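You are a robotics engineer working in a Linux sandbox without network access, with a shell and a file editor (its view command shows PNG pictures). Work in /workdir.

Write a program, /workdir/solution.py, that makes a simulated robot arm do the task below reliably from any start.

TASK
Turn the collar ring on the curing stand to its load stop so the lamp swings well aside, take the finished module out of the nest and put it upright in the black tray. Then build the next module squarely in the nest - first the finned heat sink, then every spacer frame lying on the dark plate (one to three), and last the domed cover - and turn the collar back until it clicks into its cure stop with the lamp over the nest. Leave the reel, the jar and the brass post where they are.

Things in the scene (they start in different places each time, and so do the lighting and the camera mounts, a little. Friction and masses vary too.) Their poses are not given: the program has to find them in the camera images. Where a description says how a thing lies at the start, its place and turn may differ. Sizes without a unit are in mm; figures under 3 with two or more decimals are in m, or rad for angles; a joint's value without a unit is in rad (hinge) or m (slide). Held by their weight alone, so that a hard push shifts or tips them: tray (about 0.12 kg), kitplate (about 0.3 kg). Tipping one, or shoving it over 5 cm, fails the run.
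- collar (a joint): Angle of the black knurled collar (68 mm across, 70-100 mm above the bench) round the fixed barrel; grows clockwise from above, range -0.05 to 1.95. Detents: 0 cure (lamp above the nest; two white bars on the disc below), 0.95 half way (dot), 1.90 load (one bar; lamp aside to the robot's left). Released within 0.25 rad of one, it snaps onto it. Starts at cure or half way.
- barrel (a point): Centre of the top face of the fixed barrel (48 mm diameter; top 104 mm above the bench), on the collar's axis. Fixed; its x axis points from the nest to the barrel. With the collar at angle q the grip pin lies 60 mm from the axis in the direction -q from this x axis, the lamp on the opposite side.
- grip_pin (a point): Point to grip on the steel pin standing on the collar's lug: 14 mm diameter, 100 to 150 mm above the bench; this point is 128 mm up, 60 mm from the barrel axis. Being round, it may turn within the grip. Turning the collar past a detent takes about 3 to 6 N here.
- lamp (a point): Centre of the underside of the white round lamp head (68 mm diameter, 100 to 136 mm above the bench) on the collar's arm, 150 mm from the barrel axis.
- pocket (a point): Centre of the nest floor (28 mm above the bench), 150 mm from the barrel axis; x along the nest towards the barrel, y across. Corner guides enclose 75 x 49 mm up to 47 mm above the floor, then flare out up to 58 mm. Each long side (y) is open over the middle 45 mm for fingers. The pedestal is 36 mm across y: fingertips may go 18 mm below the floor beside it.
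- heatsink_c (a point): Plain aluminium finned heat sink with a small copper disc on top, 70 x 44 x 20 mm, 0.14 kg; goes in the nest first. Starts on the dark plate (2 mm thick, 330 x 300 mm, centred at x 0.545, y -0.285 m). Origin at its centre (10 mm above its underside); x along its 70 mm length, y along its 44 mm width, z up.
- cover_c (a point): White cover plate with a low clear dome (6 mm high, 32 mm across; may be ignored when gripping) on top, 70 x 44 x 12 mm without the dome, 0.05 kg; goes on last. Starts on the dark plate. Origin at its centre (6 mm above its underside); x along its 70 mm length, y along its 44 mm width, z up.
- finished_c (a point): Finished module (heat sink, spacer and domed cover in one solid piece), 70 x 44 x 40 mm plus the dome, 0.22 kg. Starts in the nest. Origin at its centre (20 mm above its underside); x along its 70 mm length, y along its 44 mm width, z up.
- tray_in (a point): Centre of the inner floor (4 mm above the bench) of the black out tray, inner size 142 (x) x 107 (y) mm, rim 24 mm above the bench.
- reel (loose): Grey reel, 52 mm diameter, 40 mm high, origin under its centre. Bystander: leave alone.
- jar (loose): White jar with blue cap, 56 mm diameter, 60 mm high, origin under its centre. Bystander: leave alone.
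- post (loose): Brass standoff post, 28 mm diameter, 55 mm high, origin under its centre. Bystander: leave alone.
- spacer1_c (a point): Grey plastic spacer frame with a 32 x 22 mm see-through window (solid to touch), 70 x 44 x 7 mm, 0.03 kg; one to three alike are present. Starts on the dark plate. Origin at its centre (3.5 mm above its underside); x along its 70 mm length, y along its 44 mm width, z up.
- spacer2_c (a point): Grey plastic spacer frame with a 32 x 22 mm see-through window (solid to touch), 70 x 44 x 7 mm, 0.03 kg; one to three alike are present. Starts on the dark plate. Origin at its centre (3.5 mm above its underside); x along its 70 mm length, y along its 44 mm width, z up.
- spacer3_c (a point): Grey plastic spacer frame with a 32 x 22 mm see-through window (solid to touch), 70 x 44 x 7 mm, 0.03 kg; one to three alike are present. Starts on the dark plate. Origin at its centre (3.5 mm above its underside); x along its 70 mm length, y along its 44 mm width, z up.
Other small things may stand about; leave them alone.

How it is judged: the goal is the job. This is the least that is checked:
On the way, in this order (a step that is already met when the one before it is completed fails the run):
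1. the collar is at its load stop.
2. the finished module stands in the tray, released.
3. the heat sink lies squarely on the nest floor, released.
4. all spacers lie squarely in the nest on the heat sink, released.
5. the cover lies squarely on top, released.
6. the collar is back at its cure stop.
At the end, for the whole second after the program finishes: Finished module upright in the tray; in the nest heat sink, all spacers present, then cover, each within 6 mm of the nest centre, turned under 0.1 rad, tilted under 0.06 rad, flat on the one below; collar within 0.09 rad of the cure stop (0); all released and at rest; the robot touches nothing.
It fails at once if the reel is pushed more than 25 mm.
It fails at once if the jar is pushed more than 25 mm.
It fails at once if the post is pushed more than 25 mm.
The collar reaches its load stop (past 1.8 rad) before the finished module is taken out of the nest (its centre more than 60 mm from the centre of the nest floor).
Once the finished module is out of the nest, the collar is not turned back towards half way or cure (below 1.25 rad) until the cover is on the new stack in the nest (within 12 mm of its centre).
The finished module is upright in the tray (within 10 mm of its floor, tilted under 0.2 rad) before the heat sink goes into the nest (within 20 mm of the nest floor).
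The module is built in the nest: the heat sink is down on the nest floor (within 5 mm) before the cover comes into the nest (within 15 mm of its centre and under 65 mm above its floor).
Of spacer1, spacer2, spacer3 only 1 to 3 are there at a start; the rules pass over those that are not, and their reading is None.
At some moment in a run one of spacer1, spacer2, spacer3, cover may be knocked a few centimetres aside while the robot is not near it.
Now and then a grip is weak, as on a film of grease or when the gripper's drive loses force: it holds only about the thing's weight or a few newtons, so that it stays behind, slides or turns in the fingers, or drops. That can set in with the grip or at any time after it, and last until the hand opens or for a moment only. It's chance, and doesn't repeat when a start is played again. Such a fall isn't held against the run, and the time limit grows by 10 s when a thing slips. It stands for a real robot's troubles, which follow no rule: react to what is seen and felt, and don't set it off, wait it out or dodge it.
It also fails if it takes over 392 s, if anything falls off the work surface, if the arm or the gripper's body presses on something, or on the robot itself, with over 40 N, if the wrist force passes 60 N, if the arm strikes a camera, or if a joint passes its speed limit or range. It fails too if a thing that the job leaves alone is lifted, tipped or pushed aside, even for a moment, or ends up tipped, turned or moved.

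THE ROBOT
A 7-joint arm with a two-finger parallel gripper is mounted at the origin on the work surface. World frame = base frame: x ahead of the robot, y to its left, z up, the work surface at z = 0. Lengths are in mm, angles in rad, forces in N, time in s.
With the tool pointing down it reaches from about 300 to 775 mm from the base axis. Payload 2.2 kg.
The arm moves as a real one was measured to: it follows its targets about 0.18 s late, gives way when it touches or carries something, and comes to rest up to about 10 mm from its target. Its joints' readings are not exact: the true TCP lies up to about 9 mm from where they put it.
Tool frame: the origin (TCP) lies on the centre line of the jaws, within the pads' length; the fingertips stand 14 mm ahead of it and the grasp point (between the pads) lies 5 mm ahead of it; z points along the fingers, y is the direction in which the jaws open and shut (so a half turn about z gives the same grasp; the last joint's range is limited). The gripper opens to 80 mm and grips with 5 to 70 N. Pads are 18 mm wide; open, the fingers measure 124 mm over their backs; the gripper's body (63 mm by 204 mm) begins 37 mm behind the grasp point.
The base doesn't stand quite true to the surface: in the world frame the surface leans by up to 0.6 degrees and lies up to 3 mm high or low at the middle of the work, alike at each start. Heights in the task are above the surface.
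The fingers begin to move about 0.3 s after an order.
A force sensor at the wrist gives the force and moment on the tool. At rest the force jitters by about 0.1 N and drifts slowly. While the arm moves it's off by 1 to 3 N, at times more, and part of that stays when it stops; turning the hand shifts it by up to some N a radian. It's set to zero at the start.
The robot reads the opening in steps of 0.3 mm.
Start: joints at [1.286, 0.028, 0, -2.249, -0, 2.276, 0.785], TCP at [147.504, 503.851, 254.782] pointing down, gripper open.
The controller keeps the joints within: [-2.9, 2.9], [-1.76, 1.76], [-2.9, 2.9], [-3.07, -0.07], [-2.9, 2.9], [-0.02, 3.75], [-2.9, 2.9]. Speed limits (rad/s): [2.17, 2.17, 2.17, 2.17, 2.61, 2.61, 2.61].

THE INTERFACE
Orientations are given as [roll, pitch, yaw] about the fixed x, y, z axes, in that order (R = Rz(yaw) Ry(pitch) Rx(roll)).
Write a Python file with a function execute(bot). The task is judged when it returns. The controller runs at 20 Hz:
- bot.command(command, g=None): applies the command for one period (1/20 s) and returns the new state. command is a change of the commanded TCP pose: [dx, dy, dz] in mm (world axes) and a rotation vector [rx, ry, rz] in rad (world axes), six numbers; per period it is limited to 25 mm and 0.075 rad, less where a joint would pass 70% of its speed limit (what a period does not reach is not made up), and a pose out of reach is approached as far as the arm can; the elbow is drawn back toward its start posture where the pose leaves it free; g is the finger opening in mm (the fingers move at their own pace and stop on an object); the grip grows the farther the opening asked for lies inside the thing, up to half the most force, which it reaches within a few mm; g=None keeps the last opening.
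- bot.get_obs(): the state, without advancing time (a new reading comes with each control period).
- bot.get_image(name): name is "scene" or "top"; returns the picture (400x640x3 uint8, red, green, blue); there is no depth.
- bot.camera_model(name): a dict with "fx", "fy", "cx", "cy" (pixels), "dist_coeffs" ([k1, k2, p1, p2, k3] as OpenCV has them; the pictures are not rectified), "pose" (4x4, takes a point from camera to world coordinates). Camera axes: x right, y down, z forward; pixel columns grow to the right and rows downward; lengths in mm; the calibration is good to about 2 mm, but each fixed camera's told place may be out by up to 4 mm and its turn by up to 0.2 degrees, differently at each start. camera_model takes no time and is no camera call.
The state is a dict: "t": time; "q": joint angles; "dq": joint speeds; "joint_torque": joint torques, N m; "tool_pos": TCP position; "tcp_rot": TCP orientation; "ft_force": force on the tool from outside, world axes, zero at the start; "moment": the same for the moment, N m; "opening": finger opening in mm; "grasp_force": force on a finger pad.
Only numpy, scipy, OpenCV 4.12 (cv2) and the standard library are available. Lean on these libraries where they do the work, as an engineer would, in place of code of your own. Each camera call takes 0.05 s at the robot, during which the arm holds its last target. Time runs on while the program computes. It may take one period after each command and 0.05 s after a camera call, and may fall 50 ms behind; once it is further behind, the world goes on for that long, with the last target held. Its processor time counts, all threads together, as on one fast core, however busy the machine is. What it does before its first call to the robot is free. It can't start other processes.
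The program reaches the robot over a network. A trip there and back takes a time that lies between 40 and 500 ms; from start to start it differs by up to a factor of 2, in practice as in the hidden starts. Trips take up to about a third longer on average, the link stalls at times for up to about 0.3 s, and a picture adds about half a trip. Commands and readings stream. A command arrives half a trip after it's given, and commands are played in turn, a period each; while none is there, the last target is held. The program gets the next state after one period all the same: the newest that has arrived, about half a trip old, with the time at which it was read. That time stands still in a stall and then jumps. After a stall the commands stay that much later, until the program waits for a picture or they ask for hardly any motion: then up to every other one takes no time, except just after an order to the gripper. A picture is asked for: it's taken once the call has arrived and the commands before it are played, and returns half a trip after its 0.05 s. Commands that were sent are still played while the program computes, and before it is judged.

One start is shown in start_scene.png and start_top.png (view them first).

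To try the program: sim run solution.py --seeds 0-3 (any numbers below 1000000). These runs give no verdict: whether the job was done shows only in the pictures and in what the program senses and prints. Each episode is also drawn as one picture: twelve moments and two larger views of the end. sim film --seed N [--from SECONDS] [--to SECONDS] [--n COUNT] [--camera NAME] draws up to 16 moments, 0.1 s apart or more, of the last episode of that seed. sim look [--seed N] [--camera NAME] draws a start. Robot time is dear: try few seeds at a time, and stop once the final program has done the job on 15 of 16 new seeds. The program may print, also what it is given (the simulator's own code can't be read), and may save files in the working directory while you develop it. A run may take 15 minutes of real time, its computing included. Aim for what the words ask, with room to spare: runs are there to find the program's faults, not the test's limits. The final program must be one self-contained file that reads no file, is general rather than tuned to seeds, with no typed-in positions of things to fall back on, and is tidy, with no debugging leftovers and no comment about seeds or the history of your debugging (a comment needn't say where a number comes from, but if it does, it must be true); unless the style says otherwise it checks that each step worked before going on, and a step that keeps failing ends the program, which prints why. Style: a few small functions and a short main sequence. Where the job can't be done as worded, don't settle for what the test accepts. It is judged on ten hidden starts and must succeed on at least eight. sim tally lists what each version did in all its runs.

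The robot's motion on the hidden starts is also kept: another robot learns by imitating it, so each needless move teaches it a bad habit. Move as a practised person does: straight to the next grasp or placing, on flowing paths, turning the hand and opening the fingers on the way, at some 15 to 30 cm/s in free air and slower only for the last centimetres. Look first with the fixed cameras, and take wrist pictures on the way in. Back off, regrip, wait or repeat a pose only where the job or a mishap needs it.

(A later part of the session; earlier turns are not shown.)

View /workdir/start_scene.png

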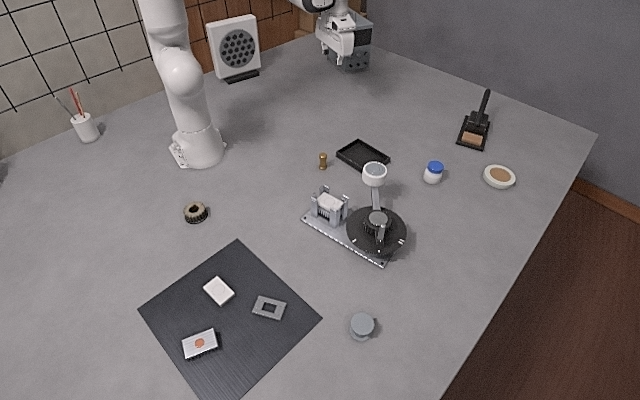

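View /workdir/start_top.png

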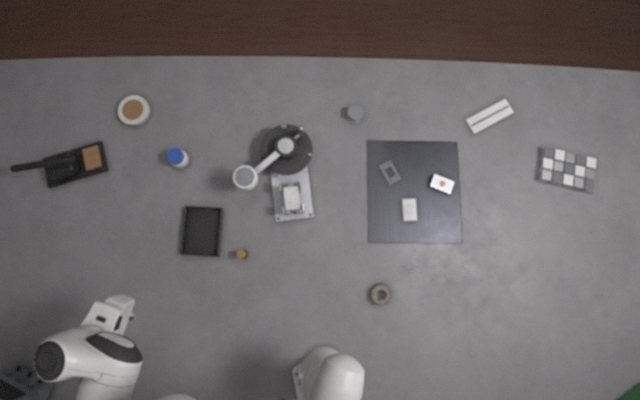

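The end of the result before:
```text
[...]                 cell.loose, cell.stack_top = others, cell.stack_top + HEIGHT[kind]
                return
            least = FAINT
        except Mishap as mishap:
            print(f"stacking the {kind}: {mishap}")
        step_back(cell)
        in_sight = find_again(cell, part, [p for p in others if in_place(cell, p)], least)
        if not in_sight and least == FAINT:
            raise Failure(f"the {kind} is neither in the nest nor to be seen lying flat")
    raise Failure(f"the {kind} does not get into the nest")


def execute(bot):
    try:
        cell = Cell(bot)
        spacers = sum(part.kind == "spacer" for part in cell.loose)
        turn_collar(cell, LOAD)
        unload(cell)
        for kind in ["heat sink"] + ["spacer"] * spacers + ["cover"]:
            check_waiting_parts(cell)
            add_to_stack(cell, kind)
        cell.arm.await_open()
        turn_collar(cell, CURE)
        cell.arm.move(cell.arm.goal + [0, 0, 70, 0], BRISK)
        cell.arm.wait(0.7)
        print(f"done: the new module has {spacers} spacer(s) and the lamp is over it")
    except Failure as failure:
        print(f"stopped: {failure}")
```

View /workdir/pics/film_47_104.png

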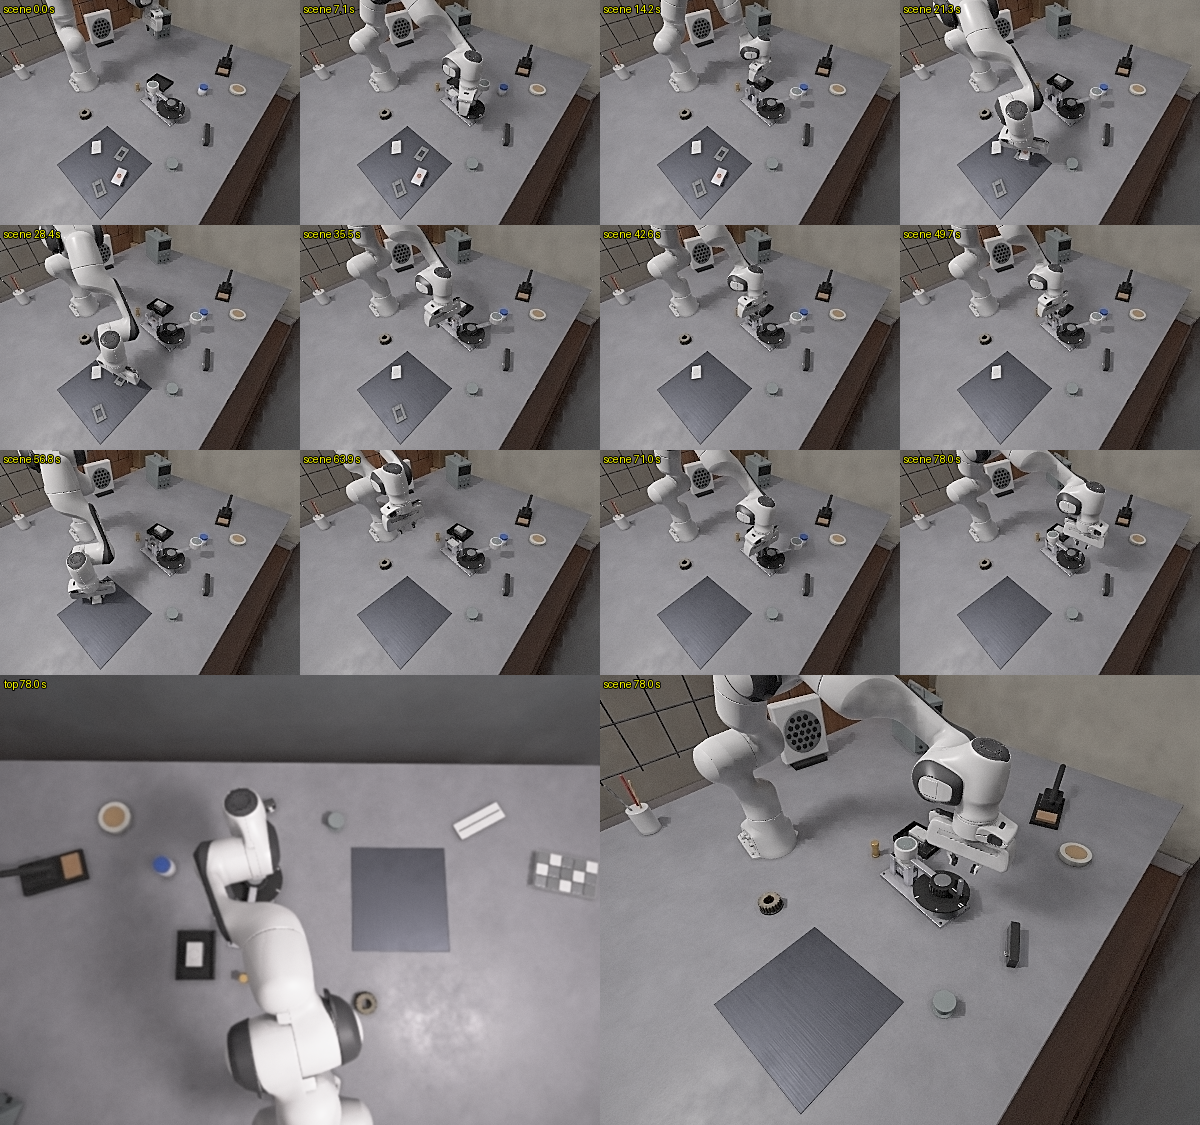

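```bash
cd /workdir; sed -n 275,600p solution.py
```

```bash
cd /workdir; cat dev/wrap.py; cat dev/show.py; cat dev/desc.py
```

```text
    fit = np.concatenate([camera.correction for camera in cameras] + [stand])
    for reach in reaches:
        misfits = [camera.misfit_to_edges(scene(fit), reach) for camera in cameras]
        fit = least_squares(errors, fit, x_scale="jac", max_nfev=5).x
        adopt(fit)
    return fit[12:]


def find_yaw(cameras, outline, place):
    """The yaw at which an outline with a known origin fits the edges; None if that is unclear."""
    yaws = np.arange(-np.pi, np.pi, 0.02)
    rows = np.array([placed(outline, (*place[:2], yaw)) for yaw in yaws])
    score = 0
    for camera in cameras:
        points = camera.silhouette(rows)
        inner, outer = (sample(camera.grey, camera.project(points + d * rows[..., 3:6]))
                        for d in (-2, 2))
        drop = np.where(rows[..., 6] == 0, abs(inner - outer), (inner - outer) * rows[..., 6])
        score += (drop / (abs(drop) + 0.4)).mean(1)
    yaw = yaws[score.argmax()]
    return yaw if score.max() > 1.3 * score[abs(wrap(yaws - yaw)) > 0.25].max() else None


def find_stand(cameras):
    """Register the cameras; return the stand's pose (origin on the barrel) and the collar angle."""
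    register(cameras, (5.0, 2.0))
    hub = find_fixture(cameras, HUB, [0.0], 3.0, "curing stand")
    yaw, lamp = find_yaw(cameras, BASE, hub), find_yaw(cameras, LAMP, hub)
    if yaw is None or lamp is None:
        raise Failure("cannot make out how the stand and its lamp are turned")
    fit = register(cameras, (2.0, 1.25), (*hub[:2], yaw, wrap(yaw - lamp)))
    return fit[:3], fit[3]


def copper(cameras, area, z):
    """How copper-coloured each place of the area is, from 0 to 1."""
    colours = [cv2.blur(c.on_plane(c.rgb, grid(area, CELL), z), (5, 5)) for c in cameras]
    tint = np.max([(rgb[..., 0] - rgb[..., 2]) / (rgb[..., 0] + 20) for rgb in colours], 0)
    return np.clip(tint / 0.25, 0, 1)


def part_scores(cameras, kind, floor, area, yaws):
    """Each camera's match scores for a part; the window and the copper tell the kinds apart."""
    top = floor + HEIGHT[kind]

    def scores(outline):
        return np.array([match(camera, outline, area, yaws, CELL) for camera in cameras])

    views = scores(rectangle(LENGTH, WIDTH, top, int(kind != "spacer"), step=7))
    if kind == "spacer":
        return np.minimum(views, scores(rectangle(*WINDOW, top, step=5)))
    if kind == "cover":
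        views -= 0.7 * np.clip(scores(rectangle(*WINDOW, top, step=5)) - 0.25, 0, 1)
    tint = copper(cameras, area, top)
    return views - 0.5 * (1 - tint if kind == "heat sink" else tint)


def find_parts(cameras, kind, floor, area, known=(), most=1, yaws=ALL_YAWS, least=PLAIN, before=()):
    """Up to `most` parts of a kind lying flat in the area, other than the known ones.

    One good view will do, since the arm or glare may spoil the other.  Whatever already looked
    like such a part to the cameras `before` is discounted.
    """
    views = part_scores(cameras, kind, floor, area, yaws)
    if before:
        views -= np.clip(part_scores(before, kind, floor, area, yaws) - 0.2, 0, 1)
    score = (views.mean(0) + views.max(0)) / 2
    places, parts = grid(area, CELL), []
    while len(parts) < most:
        for other in [*known, *parts]:
            score[:, distance(places, other.pose) < WIDTH - 4] = 0
        if score.max() < least:
            break
        fits = views.reshape(len(cameras), -1)[:, score.argmax()]
        clear_views = [camera for camera, fit in zip(cameras, fits) if fit > 0.75 * fits.max()]
        pose = refine(clear_views, part_outline(kind, floor), best_pose(score, area, yaws, CELL))
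        parts.append(Part(kind, pose, floor, score.max()))
    return parts


# ---------------------------------------------------------------- the arm

PERIOD, TIP = 0.05, 14.0
FAST, BRISK, CAREFUL, GENTLE, TURN_RATE = 260.0, 130.0, 60.0, 25.0, 1.0  # mm/s, rad/s
BLOCKED_FORCE, FIRM_GRIP, SOME_GRIP = 9.0, 8.0, 1.0
BLEND = np.hanning(11)[1:-1] / np.hanning(11).sum()
TO_MM = np.array([1000, 1000, 1000, 1, 1, 1])
JOINT_STRIDE = 0.6 * PERIOD * np.array([2.17, 2.17, 2.17, 2.17, 2.61, 2.61, 2.61])
# Link offsets (m) and twists of the seven joints, up to the TCP.
LINKS = list(zip([0, 0, 0, 0.0825, -0.0825, 0, 0.088], [0.333, 0, 0.316, 0, 0.384, 0, 0.2056],
                 np.pi / 2 * np.array([0, -1, 1, 1, -1, 1, 1])))
# The arm as springs and dampers at the joints and the wrist (SI units), fitted to logged motion.
JOINT_SPRING = np.diag([40, 30, 50, 25, 35, 25, 10])
JOINT_DAMPER = np.diag([4, 6.5, 5, 6.5, 3, 2.2, 1.6])
WRIST_SPRING = np.diag([550, 550, 550, 22, 22, 22])
WRIST_DAMPER = np.diag([43, 43, 43, 2.7, 2.7, 2.7])
WRIST_MASS = np.diag([7, 7, 7, 0, 0, 0])
WRIST_HEIGHT = 0.12
FRICTION = np.array([0.84, 1.55, 0.33, 1.2, 1.15, 0.51, 0.57])
TORQUE_BIAS = np.array([-0.12, -0.07, -0.25, 0.12, 0.10, -0.02, -0.18])
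ALLOWED_LAG = 0.05
# Hand-eye calibration from touching the bench and from placings seen by the cameras: the arm's
# reading less the true x, y, z and yaw, as factors of (1, x in m, y in m).
READING_ERROR = np.array([[4.5, 2.7, 1.8], [1.9, -2.1, 8.3], [3.3, 7.0, 6.0], [0.021, 0, 0]])


def reading_error(pose):
    return READING_ERROR @ [1, pose[0] / 1000, pose[1] / 1000]


def kinematics(q):
    """The TCP's frame and Jacobian (in m) at the given joint angles."""
    frame, axes, origins = np.eye(4), [], []
    for (a, d, twist), angle in zip(LINKS, q):
        c, s, ct, st = np.cos(angle), np.sin(angle), np.cos(twist), np.sin(twist)
        frame = frame @ [[c, -s, 0, a], [s * ct, c * ct, -st, -st * d],
                         [s * st, c * st, ct, ct * d], [0, 0, 0, 1]]
        axes.append(frame[:3, 2])
        origins.append(frame[:3, 3])
    return frame, np.vstack([np.cross(axes, frame[:3, 3] - origins).T, np.transpose(axes)])


def jacobian_at(tcp, yaw, q):
    """The Jacobian with the TCP at the given place, pointing down, in the posture nearest q."""
    down = Rotation.from_euler("xyz", [np.pi, 0, yaw])
    frame, jacobian = kinematics(q)
    for _ in range(2):
        twist = (down * Rotation.from_matrix(frame[:3, :3].T)).as_rotvec()
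        q = q + np.linalg.pinv(jacobian, 0.02) @ np.r_[tcp / 1000 - frame[:3, 3], twist]
        frame, jacobian = kinematics(q)
    return jacobian


class Arm:
    """Steers the fingertips, pointing down, by poses (x, y, z, yaw) in the bench frame.

    `goal` runs along straight lines.  The arm is sent a running mean of it, which rounds the
    corners, plus the lead that its soft, sticky joints need in order to keep to the path.
    """

    def __init__(self, bot):
        self.bot = bot
        self.read(bot.get_obs())
        self.goal = self.pose
        self.sent = np.r_[self.state["tool_pos"], 0, 0, self.state["tcp_rot"][2]]
        self.targets = deque([self.sent] * len(BLEND), maxlen=len(BLEND))
        self.sliding, self.velocity = np.zeros(7), np.zeros(6)
        self.width, self.held = self.opening, None

    def read(self, state):
        axes = Rotation.from_euler("xyz", state["tcp_rot"]).as_matrix()
        reading = np.r_[state["tool_pos"] + TIP * axes[:, 2], state["tcp_rot"][2]]
        self.state, self.pose = state, reading - reading_error(reading)
        self.force, self.opening = np.array(state["ft_force"]), state["opening"]

    def lead(self, jacobian, rates, velocity):
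        """How far the target must stand off for the springs to beat friction, drag and inertia."""
        wrist = jacobian.copy()
        wrist[:2] += WRIST_HEIGHT * np.array([jacobian[4], -jacobian[3]])
        self.sliding = np.clip(self.sliding + rates * PERIOD / 0.006, -1, 1)
        push = WRIST_DAMPER @ velocity + WRIST_MASS @ (velocity - self.velocity) / PERIOD
        self.velocity = velocity
        torque = FRICTION * self.sliding + TORQUE_BIAS + JOINT_DAMPER @ rates + wrist.T @ push
        stretch = np.linalg.solve(JOINT_SPRING + wrist.T @ WRIST_SPRING @ wrist, torque)
        return (jacobian @ stretch - ALLOWED_LAG * velocity) * TO_MM

    def step(self, change=np.zeros(4)):
        """Shift the goal and run one control period, watching the thing that is held."""
        self.goal = self.goal + change
        x, y, z, yaw = self.goal + reading_error(self.goal)
        tcp = np.array([x, y, z + TIP])
        jacobian = jacobian_at(tcp, yaw, np.array(self.state["q"]))
        inverse = np.linalg.pinv(jacobian, 0.02)
        velocity = np.r_[change[:3], 0, 0, change[3]] / TO_MM / PERIOD
        self.targets.append(np.r_[tcp, 0, 0, yaw] + self.lead(jacobian, inverse @ velocity, velocity))
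        stride = BLEND @ np.array(self.targets) - self.sent
        stride /= max(1, np.linalg.norm(stride[:3]) / 24, np.linalg.norm(stride[3:]) / 0.072,
                      np.max(abs(inverse @ (stride / TO_MM)) / JOINT_STRIDE))
        old, new = (Rotation.from_euler("zxy", p[[5, 3, 4]]) for p in (self.sent, self.sent + stride))
        self.sent = self.sent + stride
        self.read(self.bot.command(np.r_[stride[:3], (new * old.inv()).as_rotvec()], self.width))
        if self.held and abs(self.opening - self.held) > 4:
            self.held = None
            raise Mishap("it slipped from the fingers")

    def line(self, to, speed):
        """The goal's steps, one per period, to the given pose."""
        way = np.array(to, float) - self.goal
        count = int(np.ceil(max(np.linalg.norm(way[:3]) / speed, abs(way[3]) / TURN_RATE) / PERIOD))
        return [way / max(count, 1)] * count

    def move(self, to, speed):
        for change in self.line(to, speed):
            self.step(change)

    def wait(self, seconds, until=lambda: False):
        """Keep the goal for a while, or until a condition is met; return whether it is."""
        for _ in range(round(seconds / PERIOD)):
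            if until():
                return True
            self.step()
        return until()

    def stop(self):
        """Drop what is left of the present move and stay where the hand is."""
        self.goal = np.r_[self.pose[:3], self.goal[3]]
        self.velocity = np.zeros(6)
        self.targets.clear()
        x, y, z, yaw = self.goal + reading_error(self.goal)
        self.targets.extend([np.array([x, y, z + TIP, 0, 0, yaw])] * len(BLEND))

    def lower(self, legs, slack):
        """Go straight down by legs of (height, speed), stopping at resistance; then wait until the
        hand is within `slack` of the last height or has come to rest."""
        for z, speed in legs:
            for change in self.line([*self.goal[:2], min(z, self.goal[2]), self.goal[3]], speed):
                self.step(change)
                if self.force[2] > BLOCKED_FORCE:
                    return self.stop()
        heights = {}

        def ended():
            heights[self.state["t"]] = self.pose[2]
            resting = len(heights) > 12 and np.ptp(list(heights.values())[-8:]) < 0.3
            return resting or self.pose[2] < self.goal[2] + slack or self.force[2] > 2 * BLOCKED_FORCE

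        self.wait(3.0, ended)
        if self.force[2] > 2 * BLOCKED_FORCE:
            self.stop()

    def holds(self, size, force):
        return abs(self.opening - size) < 2.5 and self.state["grasp_force"] > force

    def grip(self, size):
        """Close on a thing of the given size; if it is there but feels loose, grip it anew."""
        for _ in range(2):
            opened, self.width = self.width, size - 8
            if self.wait(1.8, lambda: self.holds(size, FIRM_GRIP)):
                self.held = size
                return
            if abs(self.opening - size) > 2.5:
                raise Mishap(f"the fingers closed to {self.opening:.0f} mm, not {size:.0f} mm")
            self.release(opened)
            self.await_open()
        raise Mishap("the grip stays weak")

    def release(self, width, ease=0.0):
        """Order the fingers open, easing off the downward push."""
        self.held, self.width = None, width
        self.step(np.array([0, 0, ease, 0]))

    def await_open(self):
        if not self.wait(2.0, lambda: self.opening > self.width - 8):
            raise Failure("the fingers do not open")


# ---------------------------------------------------------------- the cell

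# How far above a part's underside the fingertips grip it.  The heat sink is taken near its top,
# so that the gripper's body clears the nest's guides.
GRIP_HEIGHT = {"heat sink": 13.0, "spacer": 2.0, "cover": 3.0, "module": 22.0}
OPENING = {WIDTH: 62.0, LENGTH: 80.0, PIN_WIDTH: 40.0}  # before and after a grip of that size
PRESS, SEATED = 1.5, 3.0
TRIES = 8

# A held part: its centre's offset along the pads, its underside's depth below the fingertips and
# the size that is gripped.
Hold = namedtuple("Hold", "along hang size")


class Cell:
    """The robot, its cameras and what is known about the things on the bench."""

    def __init__(self, bot):
        self.bot = bot
        self.cameras = [Camera(name, bot.camera_model(name)) for name in ("scene", "top")]
        self.look()
        self.stand, self.collar = find_stand(self.cameras)
        self.first_views = [copy(camera) for camera in self.cameras]
        self.nest = self.stand + np.r_[turn([-LAMP_RADIUS, 0], self.stand[2]), 0]
        self.stack_top = NEST_FLOOR
        self.tray = find_fixture(self.cameras, TRAY[::2], np.arange(-1.6, 1.5, 0.1), 5.0, "tray")
        self.loose = []
        for kind, most in (("heat sink", 1), ("spacer", 3), ("cover", 1)):
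            found = find_parts(self.cameras, kind, PLATE_TOP, around(PLATE_POSE, PLATE_SIZE / 2),
                               self.loose, most)
            if not found:
                raise Failure(f"cannot find a {kind} on the plate")
            self.loose += found
        self.arm = Arm(bot)

    def look(self):
        for camera in self.cameras:
            camera.show(self.bot.get_image(camera.name))

    def pin(self, collar):
        """The hand's pose on the pin; it turns with the collar, square to the nest at LOAD."""
        yaw = self.stand[2] - collar
        return np.r_[self.stand[:2] + turn([PIN_RADIUS, 0], yaw), PIN_HEIGHT - 7, yaw + LOAD]

    def hand_yaw(self, yaw):
        """Of the two hand yaws that give the same grasp, the one nearer to the nest's."""
        return self.nest[2] + wrap(yaw - self.nest[2], np.pi)

    def obstacles(self, without=None):
        """Points (x, y, top height) on what stands in the hand's way."""
        rows = [placed(STAND_BULK, self.stand), placed(COLLAR_BULK, self.stand - [0, 0, self.collar]),
                placed(TRAY[::2], self.tray), placed(PLATE, PLATE_POSE)]
        rows += [placed(rectangle(LENGTH + 1, WIDTH + 1, p.floor + HEIGHT[p.kind], step=8), p.pose)
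                 for p in self.loose if p is not without]
        return np.vstack(rows)[:, :3]


# The hand and its load are boxes: half sizes along x and y, and underside above the fingertips.
BODY_BOX = (32, 102, 46)


def finger_boxes(opening):
    return [(10, opening / 2 + 13, 0), (13, opening / 2 + 22, 19)]


def load_box(hold):
    return (LENGTH + WIDTH - hold.size) / 2, hold.size / 2, -hold.hang


def lowest(obstacles, poses, boxes, margin):
```

```text

LOG=[];_step=Arm.step;_set=set_down;_pick=pick;_execute=execute;_grip=Arm.grip;ST={'n':0,'k':None,'plan':{}}
def step(s,*a):
    try:_step(s,*a)
    finally:LOG.append((s.goal,s.sent,s.width,s.state,s.pose,s.sliding))
Arm.step=step
def grip(s,size):
    _grip(s,size);ST['n']='pin' if size==14 else ST['kind'];ST['k']=(ST['plan'].get(ST['n']) or [None]).pop(0);ST['size']=size
Arm.grip=grip
def pick(cell,part,*a):
    off=(ST['plan'].get('off '+part.kind) or [None]).pop(0)
    if off:part.pose=part.pose+turn(off,part.pose[2]);print('  offset',off)
    ST['kind']=part.kind;return _pick(cell,part,*a)
def set_down(cell,part,*a):
    g=_set(cell,part,*a);A=cell.arm;print('  seat %.1f'%A.state['t'],part.kind,(A.pose-A.goal).round(2),round(g,1),A.force.round(1));return g
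def execute(bot):
    import pickle
    shots=[]
    class P:
        def __getattr__(s,n): return getattr(bot,n)
        def get_image(s,n):
            im=bot.get_image(n);shots.append((n,len(LOG),im));return im
        def command(s,c,g):
            if ST['k'] is not None:
                ST['k']-=1
                if ST['k']==0:print('  inject at grip',ST['n'],LOG[-1][0].round(),round(LOG[-1][3]['t'],1))
                if -4<ST['k']<=0:g=ST['size']+3
            return bot.command(c,g)
    m={n:bot.camera_model(n) for n in('scene','top')};key=int(m['scene']['pose'][0,3]*100);name='/workdir/data/run_%d.pkl'%key;print(name)
    ST['plan']=PLAN.get(key,{})
    try:_execute(P())
    finally: pickle.dump(((m,shots),LOG),open(name,'wb'))
import pickle,numpy as np,sys
np.set_printoptions(precision=1,suppress=True,linewidth=200)
L=pickle.load(open(sys.argv[1],'rb'))[1];a,b=map(float,sys.argv[2:4]);n=int(sys.argv[4]) if len(sys.argv)>4 else 2
for i,(g,w,wd,o,p,s) in enumerate(L):
    if a<=o['t']<=b and i%n==0: print('%.2f'%o['t'],g[:3],p[:3],'%.2f %.2f'%(g[3],p[3]),'%.0f %.1f %.1f'%(wd,o['opening'],o['grasp_force']),o['ft_force'])
import pickle,numpy as np,sys
np.set_printoptions(precision=1,suppress=True,linewidth=200)
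L=pickle.load(open(sys.argv[1],'rb'))[1];G=np.array([l[0] for l in L]);P=np.array([l[4] for l in L])
dz=np.diff(G[:,2]);vert=(dz<0)&(abs(np.diff(G[:,:2],axis=0)).sum(1)<.6)
i=0
while i<len(dz):
    if vert[i]:
        j=i
        while j<len(dz) and dz[j]<=0 and abs(G[j+1,:2]-G[j,:2]).sum()<.6:j+=1
        g=G[j];e=min(j+4,len(P)-1);o=[]
        for h in (90,60,40,25,12,5):
            k=np.nonzero(P[i:e,2]<g[2]+h)[0]
            if len(k) and G[i,2]>g[2]+h:o.append(f'{h}:{P[i+k[0],:2]-g[:2]}')
        print(g,*o,'end',(P[e]-g)*[1,1,1,1000]);i=j
    i+=1
```

```bash
cd /workdir; (cat solution.py dev/wrap.py; echo "PLAN={}") > dev/try.py; sim run dev/try.py --seeds 104
```

```text
seed 104: ran (69.97 s, 0.24 s of it while the program computed)
  peaks (forces smoothed over 0.04 s; joint_speed as a share of its limit): {'wrist_N': 11.29, 'joint_speed': 0.43}
  printed:
    /workdir/data/run_92637.pkl
      seat 14.4 module [ 0.27 -1.28  2.9   0.  ] 1.4 [ 1.   0.6 -1.7]
      seat 24.6 heat sink [-0.45  0.4   2.43  0.  ] 0.9 [-6.7 -1.7  7. ]
    stacking the spacer: it slipped from the fingers
    the spacer lies 52 mm from where it was
      seat 41.2 spacer [ 0.35 -0.06  2.79  0.  ] 1.3 [ 0.1  0.5 -0.5]
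      seat 51.1 spacer [-0.05 -0.03  2.39  0.  ] 0.9 [-4.9 -0.3 11.9]
      seat 59.9 cover [-0.15 -0.11  2.55  0.  ] 1.0 [-5.6  1.4 13.9]
    done: the new module has 2 spacer(s) and the lamp is over it
seed 104 drawn, picture: /workdir/pics/film_48_104.png
1 run
```

```bash
cd /workdir; python3 dev/show.py data/run_92637.pkl 49 52 1; echo; python3 dev/show.py data/run_92637.pkl 57.8 60.6 1;  echo; python3 dev/show.py data/run_92637.pkl 22.5 25 1; python3 dev/desc.py data/run_92637.pkl
```

```text
49.02 [473.   86.  125.1] [513.4 -35.1 122.8] -0.18 -0.22 36 43.5 35.0 [-1.2 -1.1 -1.4]
49.06 [469.3  97.7 123.9] [510.3 -25.6 125.1] -0.18 -0.22 36 43.5 35.0 [-1.6 -0.2 -1.6]
49.12 [465.6 109.4 122.8] [505.3 -10.8 128. ] -0.17 -0.21 36 43.5 35.0 [ 0.4 -0.8 -0.3]
49.17 [461.9 121.2 121.6] [502.1  -1.7 129.2] -0.17 -0.21 36 43.5 35.0 [ 0.2 -0.5 -0.9]
49.23 [458.2 132.9 120.4] [497.5  10.9 130. ] -0.16 -0.21 36 43.5 35.0 [-0.1 -0.9  1.9]
49.27 [454.5 144.6 119.3] [494.2  20.  130. ] -0.16 -0.21 36 43.5 35.0 [ 0.7 -1.  -0.6]
49.32 [450.8 156.3 118.1] [490.4  31.2 129.6] -0.16 -0.20 36 43.5 35.0 [ 0.3 -1.5  0.2]
49.37 [447. 168. 117.] [487.   42.5 128.9] -0.15 -0.20 36 43.5 35.0 [-0.7 -1.2 -0.1]
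49.38 [443.3 179.7 115.8] [485.9  46.3 128.7] -0.15 -0.20 36 43.5 35.0 [-0.4 -2.2  0.3]
49.48 [443.3 179.7 112.9] [479.9  66.7 126.7] -0.15 -0.19 36 43.5 35.0 [ 0.4 -1.7 -1.2]
49.49 [443.3 179.7 109.9] [478.7  70.4 126.3] -0.15 -0.19 36 43.5 35.0 [ 1.1 -1.  -0.1]
49.55 [443.3 179.7 107. ] [474.9  83.3 124.7] -0.15 -0.18 36 43.5 35.0 [ 0.8 -1.1 -0.5]
49.62 [443.3 179.7 104.1] [469.6 100.1 122.9] -0.15 -0.18 36 43.5 35.0 [-1.6  0.5  0. ]
49.67 [443.3 179.7 101.1] [466.6 109.6 122.1] -0.15 -0.17 36 43.5 35.0 [-1.5 -1.7 -1.5]
49.70 [443.3 179.7  98.2] [464.2 117.2 121.5] -0.15 -0.17 36 43.5 35.0 [-0.3 -0.1 -1.4]
49.77 [443.3 179.7  95.2] [459.4 132.6 120.6] -0.15 -0.16 36 43.5 35.0 [ 0.9 -0.6 -1.2]
49.82 [443.3 179.7  92.3] [456.2 143.5 119.6] -0.15 -0.16 36 43.5 35.0 [ 0.4 -0.2  0.5]
49.87 [443.3 179.7  89.4] [453.1 153.2 118.2] -0.15 -0.16 36 43.5 35.0 [-0.2  0.3 -0.5]
49.92 [443.3 179.7  86.4] [450.4 160.8 116.2] -0.15 -0.15 36 43.5 35.0 [-0.2  1.7 -1.3]
49.98 [443.3 179.7  83.5] [448.  167.2 113.2] -0.15 -0.15 36 43.5 35.0 [-0.3  1.5 -1.5]
50.02 [443.3 179.7  80.5] [446.7 170.4 110.8] -0.15 -0.15 36 43.5 35.0 [-1.5  0.8  0.5]
50.07 [443.3 179.7  77.6] [445.7 173.  107.8] -0.15 -0.15 36 43.5 35.0 [-1.3  0.4 -0.7]
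50.12 [443.3 179.7  74.7] [444.9 175.  104.7] -0.15 -0.15 36 43.5 35.0 [-0.2  0.2 -0.9]
50.17 [443.3 179.7  71.7] [444.2 176.9 101.1] -0.15 -0.15 36 43.5 35.0 [-0.4  0.5 -0.2]
50.21 [443.3 179.7  68.8] [443.8 177.9  99. ] -0.15 -0.15 36 43.5 35.0 [-0.1 -0.4 -0.5]
50.25 [443.3 179.7  65.8] [443.3 178.8  96.5] -0.15 -0.15 36 43.5 35.0 [-0.2 -0.1 -0.7]
50.30 [443.3 179.7  64.7] [443.  179.5  93.5] -0.15 -0.15 36 43.5 35.0 [-0.9  0.1 -0.3]
50.36 [443.3 179.7  63.5] [442.8 179.9  90.1] -0.15 -0.15 36 43.5 35.0 [-0.4  0.7  0.7]
50.42 [443.3 179.7  62.3] [442.6 179.8  86.2] -0.15 -0.15 36 43.5 35.0 [-1.1  0.7  0.2]
50.48 [443.3 179.7  61.2] [442.5 179.6  83.3] -0.15 -0.15 36 43.5 35.0 [-0.2  0.   0.2]
50.52 [443.3 179.7  60. ] [442.6 179.5  80.9] -0.15 -0.15 36 43.5 35.0 [-0.2 -0.1  1.2]
50.57 [443.3 179.7  58.8] [442.7 179.4  78. ] -0.15 -0.15 36 43.5 35.0 [-0.  -0.4 -0.3]
50.62 [443.3 179.7  57.7] [443.  179.3  75.2] -0.15 -0.15 36 43.5 35.0 [ 0.2 -0.2  0.3]
50.67 [443.3 179.7  56.5] [443.2 179.3  72.4] -0.15 -0.15 36 43.5 35.0 [0.3 0.1 0. ]
50.72 [443.3 179.7  55.3] [443.3 179.4  69.8] -0.15 -0.15 36 43.5 35.0 [-0.5  0.2 -0.5]
50.77 [443.3 179.7  55.3] [443.3 179.5  67.3] -0.15 -0.15 36 43.5 35.0 [0.1 0.7 0.1]
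50.82 [443.3 179.7  55.3] [443.3 179.6  65.1] -0.15 -0.15 36 43.5 35.0 [ 0.   0.6 -0.1]
50.86 [443.3 179.7  55.3] [443.3 179.7  63.5] -0.15 -0.15 36 43.5 35.0 [ 0.3 -0.1 -0.4]
50.91 [443.3 179.7  55.3] [443.3 179.8  61.8] -0.15 -0.15 36 43.5 35.0 [-0.1 -0.2 -0.2]
50.95 [443.3 179.7  55.3] [443.3 179.7  60.6] -0.15 -0.15 36 43.5 35.0 [-0.6 -0.2 -0.3]
51.02 [443.3 179.7  55.3] [443.2 179.7  58.8] -0.15 -0.15 36 43.5 35.0 [-0.2  0.3  0.1]
51.07 [443.3 179.7  55.3] [443.3 179.7  57.7] -0.15 -0.15 36 43.5 35.0 [-4.9 -0.3 11.9]
51.12 [443.3 179.7  56.8] [443.4 180.1  57.8] -0.15 -0.15 62 43.5 35.0 [-2.7 -1.1  4.8]
51.75 [443.3 179.7  56.8] [443.7 179.7  56. ] -0.15 -0.14 62 55.9 0.0 [-0.1 -0.2 -0.4]
51.78 [443.3 179.7  63.2] [443.7 179.5  55.5] -0.15 -0.14 62 58.8 0.0 [-0.   0.  -0.1]
51.83 [443.3 179.7  69.5] [443.7 179.3  54.9] -0.15 -0.15 62 60.8 0.0 [-0.  -0.5  0.1]
51.90 [443.3 179.7  75.9] [443.7 179.1  54.3] -0.15 -0.15 62 61.6 0.0 [-0.1 -0.2  0.3]
51.95 [443.3 179.7  82.2] [443.7 179.   54.1] -0.15 -0.15 62 61.9 0.0 [ 0.1 -0.2 -0.1]
51.98 [443.3 179.7  88.6] [443.7 179.   54. ] -0.15 -0.15 62 61.9 0.0 [-0.3 -0.1 -0.2]

57.80 [444.   92.3 114. ] [447.5 -74.7  88.8] -0.25 -0.43 36 43.8 35.0 [ 1.7 -1.3 -1.2]
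57.86 [443.9  99.6 114.9] [447.3 -61.8  91. ] -0.24 -0.42 36 43.8 35.0 [-1.6  0.5 -0.2]
57.91 [443.8 106.9 115.8] [446.9 -52.6  92.5] -0.23 -0.41 36 43.8 35.0 [-0.9 -1.3 -0. ]
57.96 [443.6 119.  115.8] [446.6 -44.   93.9] -0.22 -0.40 36 43.8 35.0 [-2.2 -2.4 -1.5]
57.99 [443.4 131.2 115.8] [446.4 -38.   94.8] -0.20 -0.39 36 43.8 35.0 [-1.4 -2.2 -1.3]
58.06 [443.1 143.4 115.8] [446.4 -24.7  96.7] -0.19 -0.37 36 43.8 35.0 [-0.6 -2.6  0. ]
58.11 [442.9 155.5 115.8] [446.6 -13.5  98.2] -0.18 -0.36 36 43.8 35.0 [-0.8 -2.7  0.3]
58.12 [442.7 167.7 115.8] [446.7  -9.6  98.7] -0.16 -0.36 36 43.8 35.0 [-1.5 -0.9 -0.2]
58.17 [442.5 179.9 115.8] [446.7   2.9 100.4] -0.15 -0.34 36 43.8 35.0 [-1.6 -0.2 -1.8]
58.26 [442.5 179.9 112.9] [446.   24.8 103. ] -0.15 -0.32 36 43.8 35.0 [-1.  -1.6  0.5]
58.30 [442.5 179.9 110. ] [445.3  35.8 104.3] -0.15 -0.30 36 43.8 35.0 [-0.6 -0.2 -2.2]
58.35 [442.5 179.9 107.2] [444.4  48.9 105.9] -0.15 -0.29 36 43.8 35.0 [ 1.5 -1.6 -0.5]
58.40 [442.5 179.9 104.3] [443.9  61.4 107.6] -0.15 -0.28 36 43.8 35.0 [ 0.9  1.6 -0.6]
58.46 [442.5 179.9 101.4] [443.6  75.  109.4] -0.15 -0.26 36 43.8 35.0 [-0.4  2.  -0.2]
58.50 [442.5 179.9  98.6] [443.5  84.1 110.6] -0.15 -0.25 36 43.8 35.0 [ 1.   1.7 -0.6]
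58.56 [442.5 179.9  95.7] [443.3  96.5 112.6] -0.15 -0.24 36 43.8 35.0 [-0.1 -0.6 -0.6]
58.59 [442.5 179.9  92.8] [443.2 103.7 113.6] -0.15 -0.23 36 43.8 35.0 [-0.6 -1.   0.5]
58.63 [442.5 179.9  90. ] [443.2 112.8 114.8] -0.15 -0.22 36 43.8 35.0 [-0.8 -1.9  0.8]
58.70 [442.5 179.9  87.1] [443.4 128.1 115.9] -0.15 -0.20 36 43.8 35.0 [ 1.4 -1.9  1.2]
58.74 [442.5 179.9  84.2] [443.6 137.6 116.1] -0.15 -0.19 36 43.8 35.0 [ 1.3 -0.6 -0.2]
58.80 [442.5 179.9  81.4] [443.7 149.9 115.5] -0.15 -0.18 36 43.8 35.0 [ 0.3  1.4 -0.5]
58.85 [442.5 179.9  78.5] [443.7 158.5 114.3] -0.15 -0.17 36 43.8 35.0 [ 0.4 -0.9  0.5]
58.88 [442.5 179.9  75.6] [443.5 162.9 113. ] -0.15 -0.16 36 43.8 35.0 [ 2.   0.3 -0.1]
58.94 [442.5 179.9  72.8] [442.9 168.5 110.3] -0.15 -0.16 36 43.8 35.0 [-0.6  0.6 -0.8]
59.00 [442.5 179.9  71.6] [442.4 172.1 107.3] -0.15 -0.15 36 43.8 35.0 [-0.7  1.  -0.6]
59.04 [442.5 179.9  70.4] [442.2 174.1 105. ] -0.15 -0.15 36 43.8 35.0 [ 0.3  1.9 -0.8]
59.10 [442.5 179.9  69.3] [442.2 176.3 101.9] -0.15 -0.15 36 43.8 35.0 [ 0.   0.3 -1. ]
59.15 [442.5 179.9  68.1] [442.4 177.9  99.3] -0.15 -0.15 36 43.8 35.0 [-1.2 -0.  -1.2]
59.19 [442.5 179.9  66.9] [442.4 178.9  97. ] -0.15 -0.15 36 43.8 35.0 [-1.7  0.9  0.3]
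59.25 [442.5 179.9  65.8] [442.4 179.9  93.8] -0.15 -0.15 36 43.8 35.0 [ 0.2  1.3 -1.1]
59.31 [442.5 179.9  64.6] [442.4 180.3  90.5] -0.15 -0.15 36 43.8 35.0 [-0.   0.2  0.1]
59.35 [442.5 179.9  63.4] [442.5 180.4  88.2] -0.15 -0.15 36 43.8 35.0 [-0.2  0.7  0.2]
59.39 [442.5 179.9  62.3] [442.5 180.3  85.9] -0.15 -0.15 36 43.8 35.0 [-0.8  1.1  0.8]
59.46 [442.5 179.9  62.3] [442.6 180.1  82. ] -0.15 -0.15 36 43.8 35.0 [-1.   0.4  0.5]
59.49 [442.5 179.9  62.3] [442.7 180.   80.2] -0.15 -0.15 36 43.8 35.0 [ 0.3  0.6 -0.5]
59.54 [442.5 179.9  62.3] [442.7 179.8  77.5] -0.15 -0.15 36 43.8 35.0 [-3.4  1.   4.7]
59.60 [442.5 179.9  62.3] [442.4 179.9  74.8] -0.15 -0.15 36 43.8 35.0 [-0.4 -0.1 -0.7]
59.66 [442.5 179.9  62.3] [442.4 180.   72.3] -0.15 -0.15 36 43.8 35.0 [-0.2  0.5 -0.8]
59.68 [442.5 179.9  62.3] [442.4 180.   71.4] -0.15 -0.15 36 43.8 35.0 [-1.4  0.7 -0.4]
59.73 [442.5 179.9  62.3] [442.4 180.   69.8] -0.15 -0.15 36 43.8 35.0 [-0.2 -0.4 -0.2]
59.80 [442.5 179.9  62.3] [442.4 179.8  67.4] -0.15 -0.15 36 43.8 35.0 [-0.5  0.7  0.2]
59.85 [442.5 179.9  62.3] [442.3 179.8  66. ] -0.15 -0.15 36 43.8 35.0 [-0.9  0.5 -0.2]
59.90 [442.5 179.9  62.3] [442.4 179.7  64.8] -0.15 -0.15 36 43.8 35.0 [-5.6  1.4 13.9]
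59.94 [442.5 179.9  63.8] [442.4 180.2  64.9] -0.15 -0.15 62 43.8 35.0 [-1.8 -0.6  4.2]
60.01 [442.5 179.9  63.8] [442.5 180.4  64.9] -0.15 -0.15 62 43.8 35.0 [-3.5 -0.9  6.3]
60.05 [442.5 179.9  63.8] [442.5 180.4  64.8] -0.15 -0.14 62 43.8 35.0 [-4.2 -1.   7.8]
60.10 [442.5 179.9  63.8] [442.5 180.4  64.8] -0.15 -0.14 62 43.8 35.0 [-4.9 -1.   9.5]
60.15 [442.5 179.9  63.8] [442.5 180.5  64.8] -0.15 -0.14 62 43.8 35.0 [-4.9 -1.3  9.5]
60.18 [442.5 179.9  63.8] [442.5 180.6  64.8] -0.15 -0.14 62 43.8 35.0 [-5.  -1.2  9.5]
60.22 [442.5 179.9  63.8] [442.5 180.6  64.8] -0.15 -0.14 62 43.8 35.0 [-5.  -0.9  9.8]
60.30 [442.5 179.9  63.8] [442.5 180.6  64.8] -0.15 -0.14 62 43.8 35.0 [-4.9 -1.1  9.6]
60.35 [442.5 179.9  63.8] [442.5 180.6  64.8] -0.15 -0.14 62 43.8 35.0 [-4.9 -0.8  9.6]
60.40 [442.5 179.9  63.8] [442.5 180.6  64.8] -0.15 -0.14 62 43.8 35.0 [-4.7 -1.2  9.4]
60.44 [442.5 179.9  63.8] [442.5 180.6  64.9] -0.15 -0.14 62 43.8 35.0 [-4.4 -1.   9.1]
60.51 [442.5 179.9  63.8] [442.6 180.6  64.9] -0.15 -0.14 62 43.8 35.0 [-4.2 -0.8  8.4]
60.52 [442.5 179.9  63.8] [442.6 180.6  64.9] -0.15 -0.14 62 43.8 35.0 [-4.3 -0.9  8.3]
60.58 [442.5 179.9  63.8] [442.6 180.6  64.9] -0.15 -0.14 62 43.8 35.0 [-4.  -0.5  7.5]

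22.55 [441.  180.1 125.6] [496.4  56.4 130.2] -0.15 -0.44 36 43.5 35.0 [-1.1 -2.4 -2.5]
22.59 [441.  180.1 122.6] [492.3  65.6 130. ] -0.15 -0.42 36 43.5 35.0 [-2.4 -0.4 -3.6]
22.65 [441.  180.1 119.7] [486.5  78.4 129.4] -0.15 -0.39 36 43.5 35.0 [ 1.2 -0.5 -0.7]
22.68 [441.  180.1 116.7] [483.3  85.6 129.1] -0.15 -0.37 36 43.5 35.0 [ 1.7 -0.3 -0.1]
22.73 [441.  180.1 113.7] [478.5  96.4 128.5] -0.15 -0.35 36 43.5 35.0 [-1.9 -1.3 -1.9]
22.78 [441.  180.1 110.8] [473.8 107.1 127.8] -0.15 -0.33 36 43.5 35.0 [-0.8 -1.1 -1.2]
22.84 [441.  180.1 107.8] [468.3 119.5 127. ] -0.15 -0.30 36 43.5 35.0 [-1.3 -0.7 -1.5]
22.89 [441.  180.1 104.9] [463.7 129.9 126.2] -0.15 -0.27 36 43.5 35.0 [-0.2 -0.   0.1]
22.94 [441.  180.1 101.9] [459.2 139.9 125.4] -0.15 -0.24 36 43.5 35.0 [-1.2 -0.7 -0.6]
22.99 [441.  180.1  98.9] [455.1 149.2 124.4] -0.15 -0.22 36 43.5 35.0 [ 0.2 -0.5 -1.2]
23.02 [441.  180.1  96. ] [453.1 153.4 123.9] -0.15 -0.20 36 43.5 35.0 [-0.2  0.4 -2.6]
23.07 [441.  180.1  93. ] [449.6 160.4 123. ] -0.15 -0.18 36 43.5 35.0 [ 0.4  0.4 -1.7]
23.13 [441.  180.1  90.1] [446.  167.1 121.6] -0.15 -0.17 36 43.5 35.0 [ 1.5 -0.3 -0.1]
23.18 [441.  180.1  87.1] [444.3 170.6 120.1] -0.15 -0.16 36 43.5 35.0 [-0.5 -0.1  0.2]
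23.22 [441.  180.1  84.1] [443.5 172.5 118.7] -0.15 -0.15 36 43.5 35.0 [-0.6 -1.   0.4]
23.27 [441.  180.1  81.2] [442.7 175.1 115.7] -0.15 -0.15 36 43.5 35.0 [ 0.1 -1.   1.1]
23.34 [441.  180.1  78.2] [441.9 177.5 111.4] -0.15 -0.15 36 43.5 35.0 [-1.  -0.8 -0.7]
23.39 [441.  180.1  75.2] [441.3 178.8 107.9] -0.15 -0.15 36 43.5 35.0 [-1.1 -0.2 -1.3]
23.44 [441.  180.1  72.3] [440.9 179.7 104.3] -0.15 -0.15 36 43.5 35.0 [ 0.3  0.2 -0.7]
23.49 [441.  180.1  69.3] [440.6 180.2 100.7] -0.15 -0.15 36 43.5 35.0 [ 0.4 -0.1 -1.2]
23.52 [441.  180.1  66.4] [440.4 180.3  98.4] -0.15 -0.15 36 43.5 35.0 [ 0.7  0.7 -1.1]
23.59 [441.  180.1  63.4] [440.3 180.2  94. ] -0.15 -0.15 36 43.5 35.0 [-0.1  0.9 -2. ]
23.63 [441.  180.1  60.4] [440.2 180.   91.3] -0.15 -0.15 36 43.5 35.0 [-0.2  0.5 -1.2]
23.68 [441.  180.1  57.5] [440.2 179.8  88.2] -0.15 -0.15 36 43.5 35.0 [-0.1 -1.1 -0.5]
23.73 [441.  180.1  54.5] [440.1 179.6  85.2] -0.15 -0.15 36 43.5 35.0 [ 0.3 -1.  -1.1]
23.79 [441.  180.1  51.6] [440.  179.4  81.9] -0.15 -0.15 36 43.5 35.0 [ 0.7  1.5 -0.5]
23.82 [441.  180.1  48.6] [440.  179.5  80. ] -0.15 -0.15 36 43.5 35.0 [-0.2 -0.2 -0.8]
23.89 [441.  180.1  47.4] [439.7 179.6  76.2] -0.15 -0.15 36 43.5 35.0 [ 0.2 -0.3 -0.4]
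23.94 [441.  180.1  46.3] [439.5 179.7  73.4] -0.15 -0.15 36 43.5 35.0 [-0.5  0.2 -0.7]
23.99 [441.  180.1  45.1] [439.2 179.8  70.6] -0.15 -0.15 36 43.5 35.0 [-0.3  0.4 -0.8]
24.05 [441.  180.1  43.9] [439.  179.9  67.2] -0.15 -0.15 36 43.5 35.0 [-0.   0.4 -0.5]
24.09 [441.  180.1  42.8] [438.9 180.   64.9] -0.15 -0.15 36 43.5 35.0 [ 0.2 -0.5 -1.5]
24.12 [441.  180.1  41.6] [439. 180.  63.] -0.15 -0.15 36 43.5 35.0 [ 0.4 -0.1 -1.3]
24.18 [441.  180.1  40.4] [439.2 180.1  60.1] -0.15 -0.15 36 43.5 35.0 [ 0.1  0.4 -1.1]
24.20 [441.  180.1  39.3] [439.4 180.1  58.7] -0.15 -0.15 36 43.5 35.0 [ 0.2 -0.1 -1.9]
24.29 [441.  180.1  38.1] [440.  180.2  53.5] -0.15 -0.15 36 43.5 35.0 [-0.3 -0.4 -1.3]
24.31 [441.  180.1  38.1] [440.1 180.1  52.6] -0.15 -0.15 36 43.5 35.0 [-0.9 -0.  -1.6]
24.38 [441.  180.1  38.1] [440.4 180.2  48.7] -0.15 -0.15 36 43.5 35.0 [-0.6  0.6 -1.8]
24.44 [441.  180.1  38.1] [440.4 180.3  46.1] -0.15 -0.15 36 43.5 35.0 [-0.1  0.9 -2.1]
24.48 [441.  180.1  38.1] [440.4 180.3  44.4] -0.15 -0.15 36 43.5 35.0 [-0.6  0.6 -1.3]
24.54 [441.  180.1  38.1] [440.4 180.3  42.5] -0.15 -0.15 36 43.5 35.0 [ 0.7  1.1 -0.7]
24.59 [441.  180.1  38.1] [440.4 180.3  41.1] -0.15 -0.15 36 43.5 35.0 [-0.7  0.1 -1.5]
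24.64 [441.  180.1  38.1] [440.6 180.5  40.5] -0.15 -0.15 36 43.5 35.0 [-6.7 -1.7  7. ]
24.68 [441.  180.1  39.6] [440.5 180.6  40.5] -0.15 -0.15 62 43.5 35.0 [-3.3 -1.3  5.6]
[650.6 149.7 121.    1.8] 40:[-4.1  0.9] 25:[-1.1 -0.7] 12:[-0.1  0.2] 5:[0.1 1.1] end [-1.7  3.3 -1.4  5. ]
[442.7 179.8  50.   -0.1] 60:[ 6.1 -5. ] 40:[ 3.6 -1.8] 25:[0.8 0.5] 12:[-0.5  0.4] 5:[-0.5 -0.2] end [ 0.1  0.6 -1.4  8.5]
[365.5 342.6  23.1   0. ] 60:[ 1.9 -5.6] 40:[ 0.1 -2.1] 25:[-0.3 -0.7] 12:[-0.2 -1.6] 5:[-0.2 -1.6] end [ 1.  -0.9  0.1  1.9]
[ 646.1 -279.5   15.    -1.2] 40:[-1.1  6.5] 25:[-0.7  1.5] 12:[0.4 0.8] 5:[0.9 1.6] end [ 1.2  2.1 -1.4  3.7]
[441.  180.1  38.1  -0.1] 60:[-0.7  0.1] 40:[-1.3 -0.5] 25:[-2. -0.] 12:[-0.6  0.1] 5:[-0.6  0.2] end [ 0.2 -0.6 -0.7  3.7]
[ 568.  -197.2    4.    -1.3] 40:[-1.6  7.6] 25:[-0.7  0.4] 12:[-0.4 -0.5] 5:[-0.   0.2] end [ 0.5  1.5 -1.2  7.2]
[ 617.1 -212.7    4.    -1.3] 40:[-1.7  7.4] 25:[-1.1  1.5] 12:[-0.7 -0.9] 5:[-0.3 -0.3] end [ 0.1  1.4 -0.7 -5.5]
[441.4 180.   47.9  -0.1] 60:[ 2.8 -3.4] 40:[0.4 0.6] 25:[-0.4 -0.3] 12:[-0.1 -0.1] 5:[ 0.4 -0. ] end [ 0.3 -0.5 -0.8  1.9]
[ 616.3 -367.     4.    -0.3] 40:[0.7 5.7] 25:[-0.   1.2] 12:[ 0.5 -0. ] 5:[1.  0.5] end [ 1.3  1.6 -0.2 -2.2]
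[443.3 179.7  55.3  -0.1] 60:[  4.7 -12.5] 40:[-0.3 -0.2] 25:[-0.6 -0.4] 12:[-0.  -0.2] 5:[-0.1 -0. ] end [ 0.4 -0.5 -0.4  3.4]
[ 450.2 -258.1    5.    -0.6] 40:[0.9 9.5] 25:[-0.1  0.6] 12:[ 0.1 -0.3] 5:[0.5 0.3] end [ 1.1  1.6 -1.2 -4.5]
[442.5 179.9  62.3  -0.1] 40:[   4.2 -177. ] 25:[0.  0.5] 12:[-0.1  0.1] 5:[-0.2 -0.1] end [0.  0.6 2.6 4.1]
[563.5 104.3 121.   -0.1] 40:[-116.9   71.6] 25:[-116.9   71.6] 12:[-116.9   71.6] 5:[-116.9   71.6] end [-0.6 -0.2 -1.3 -9.4]
```

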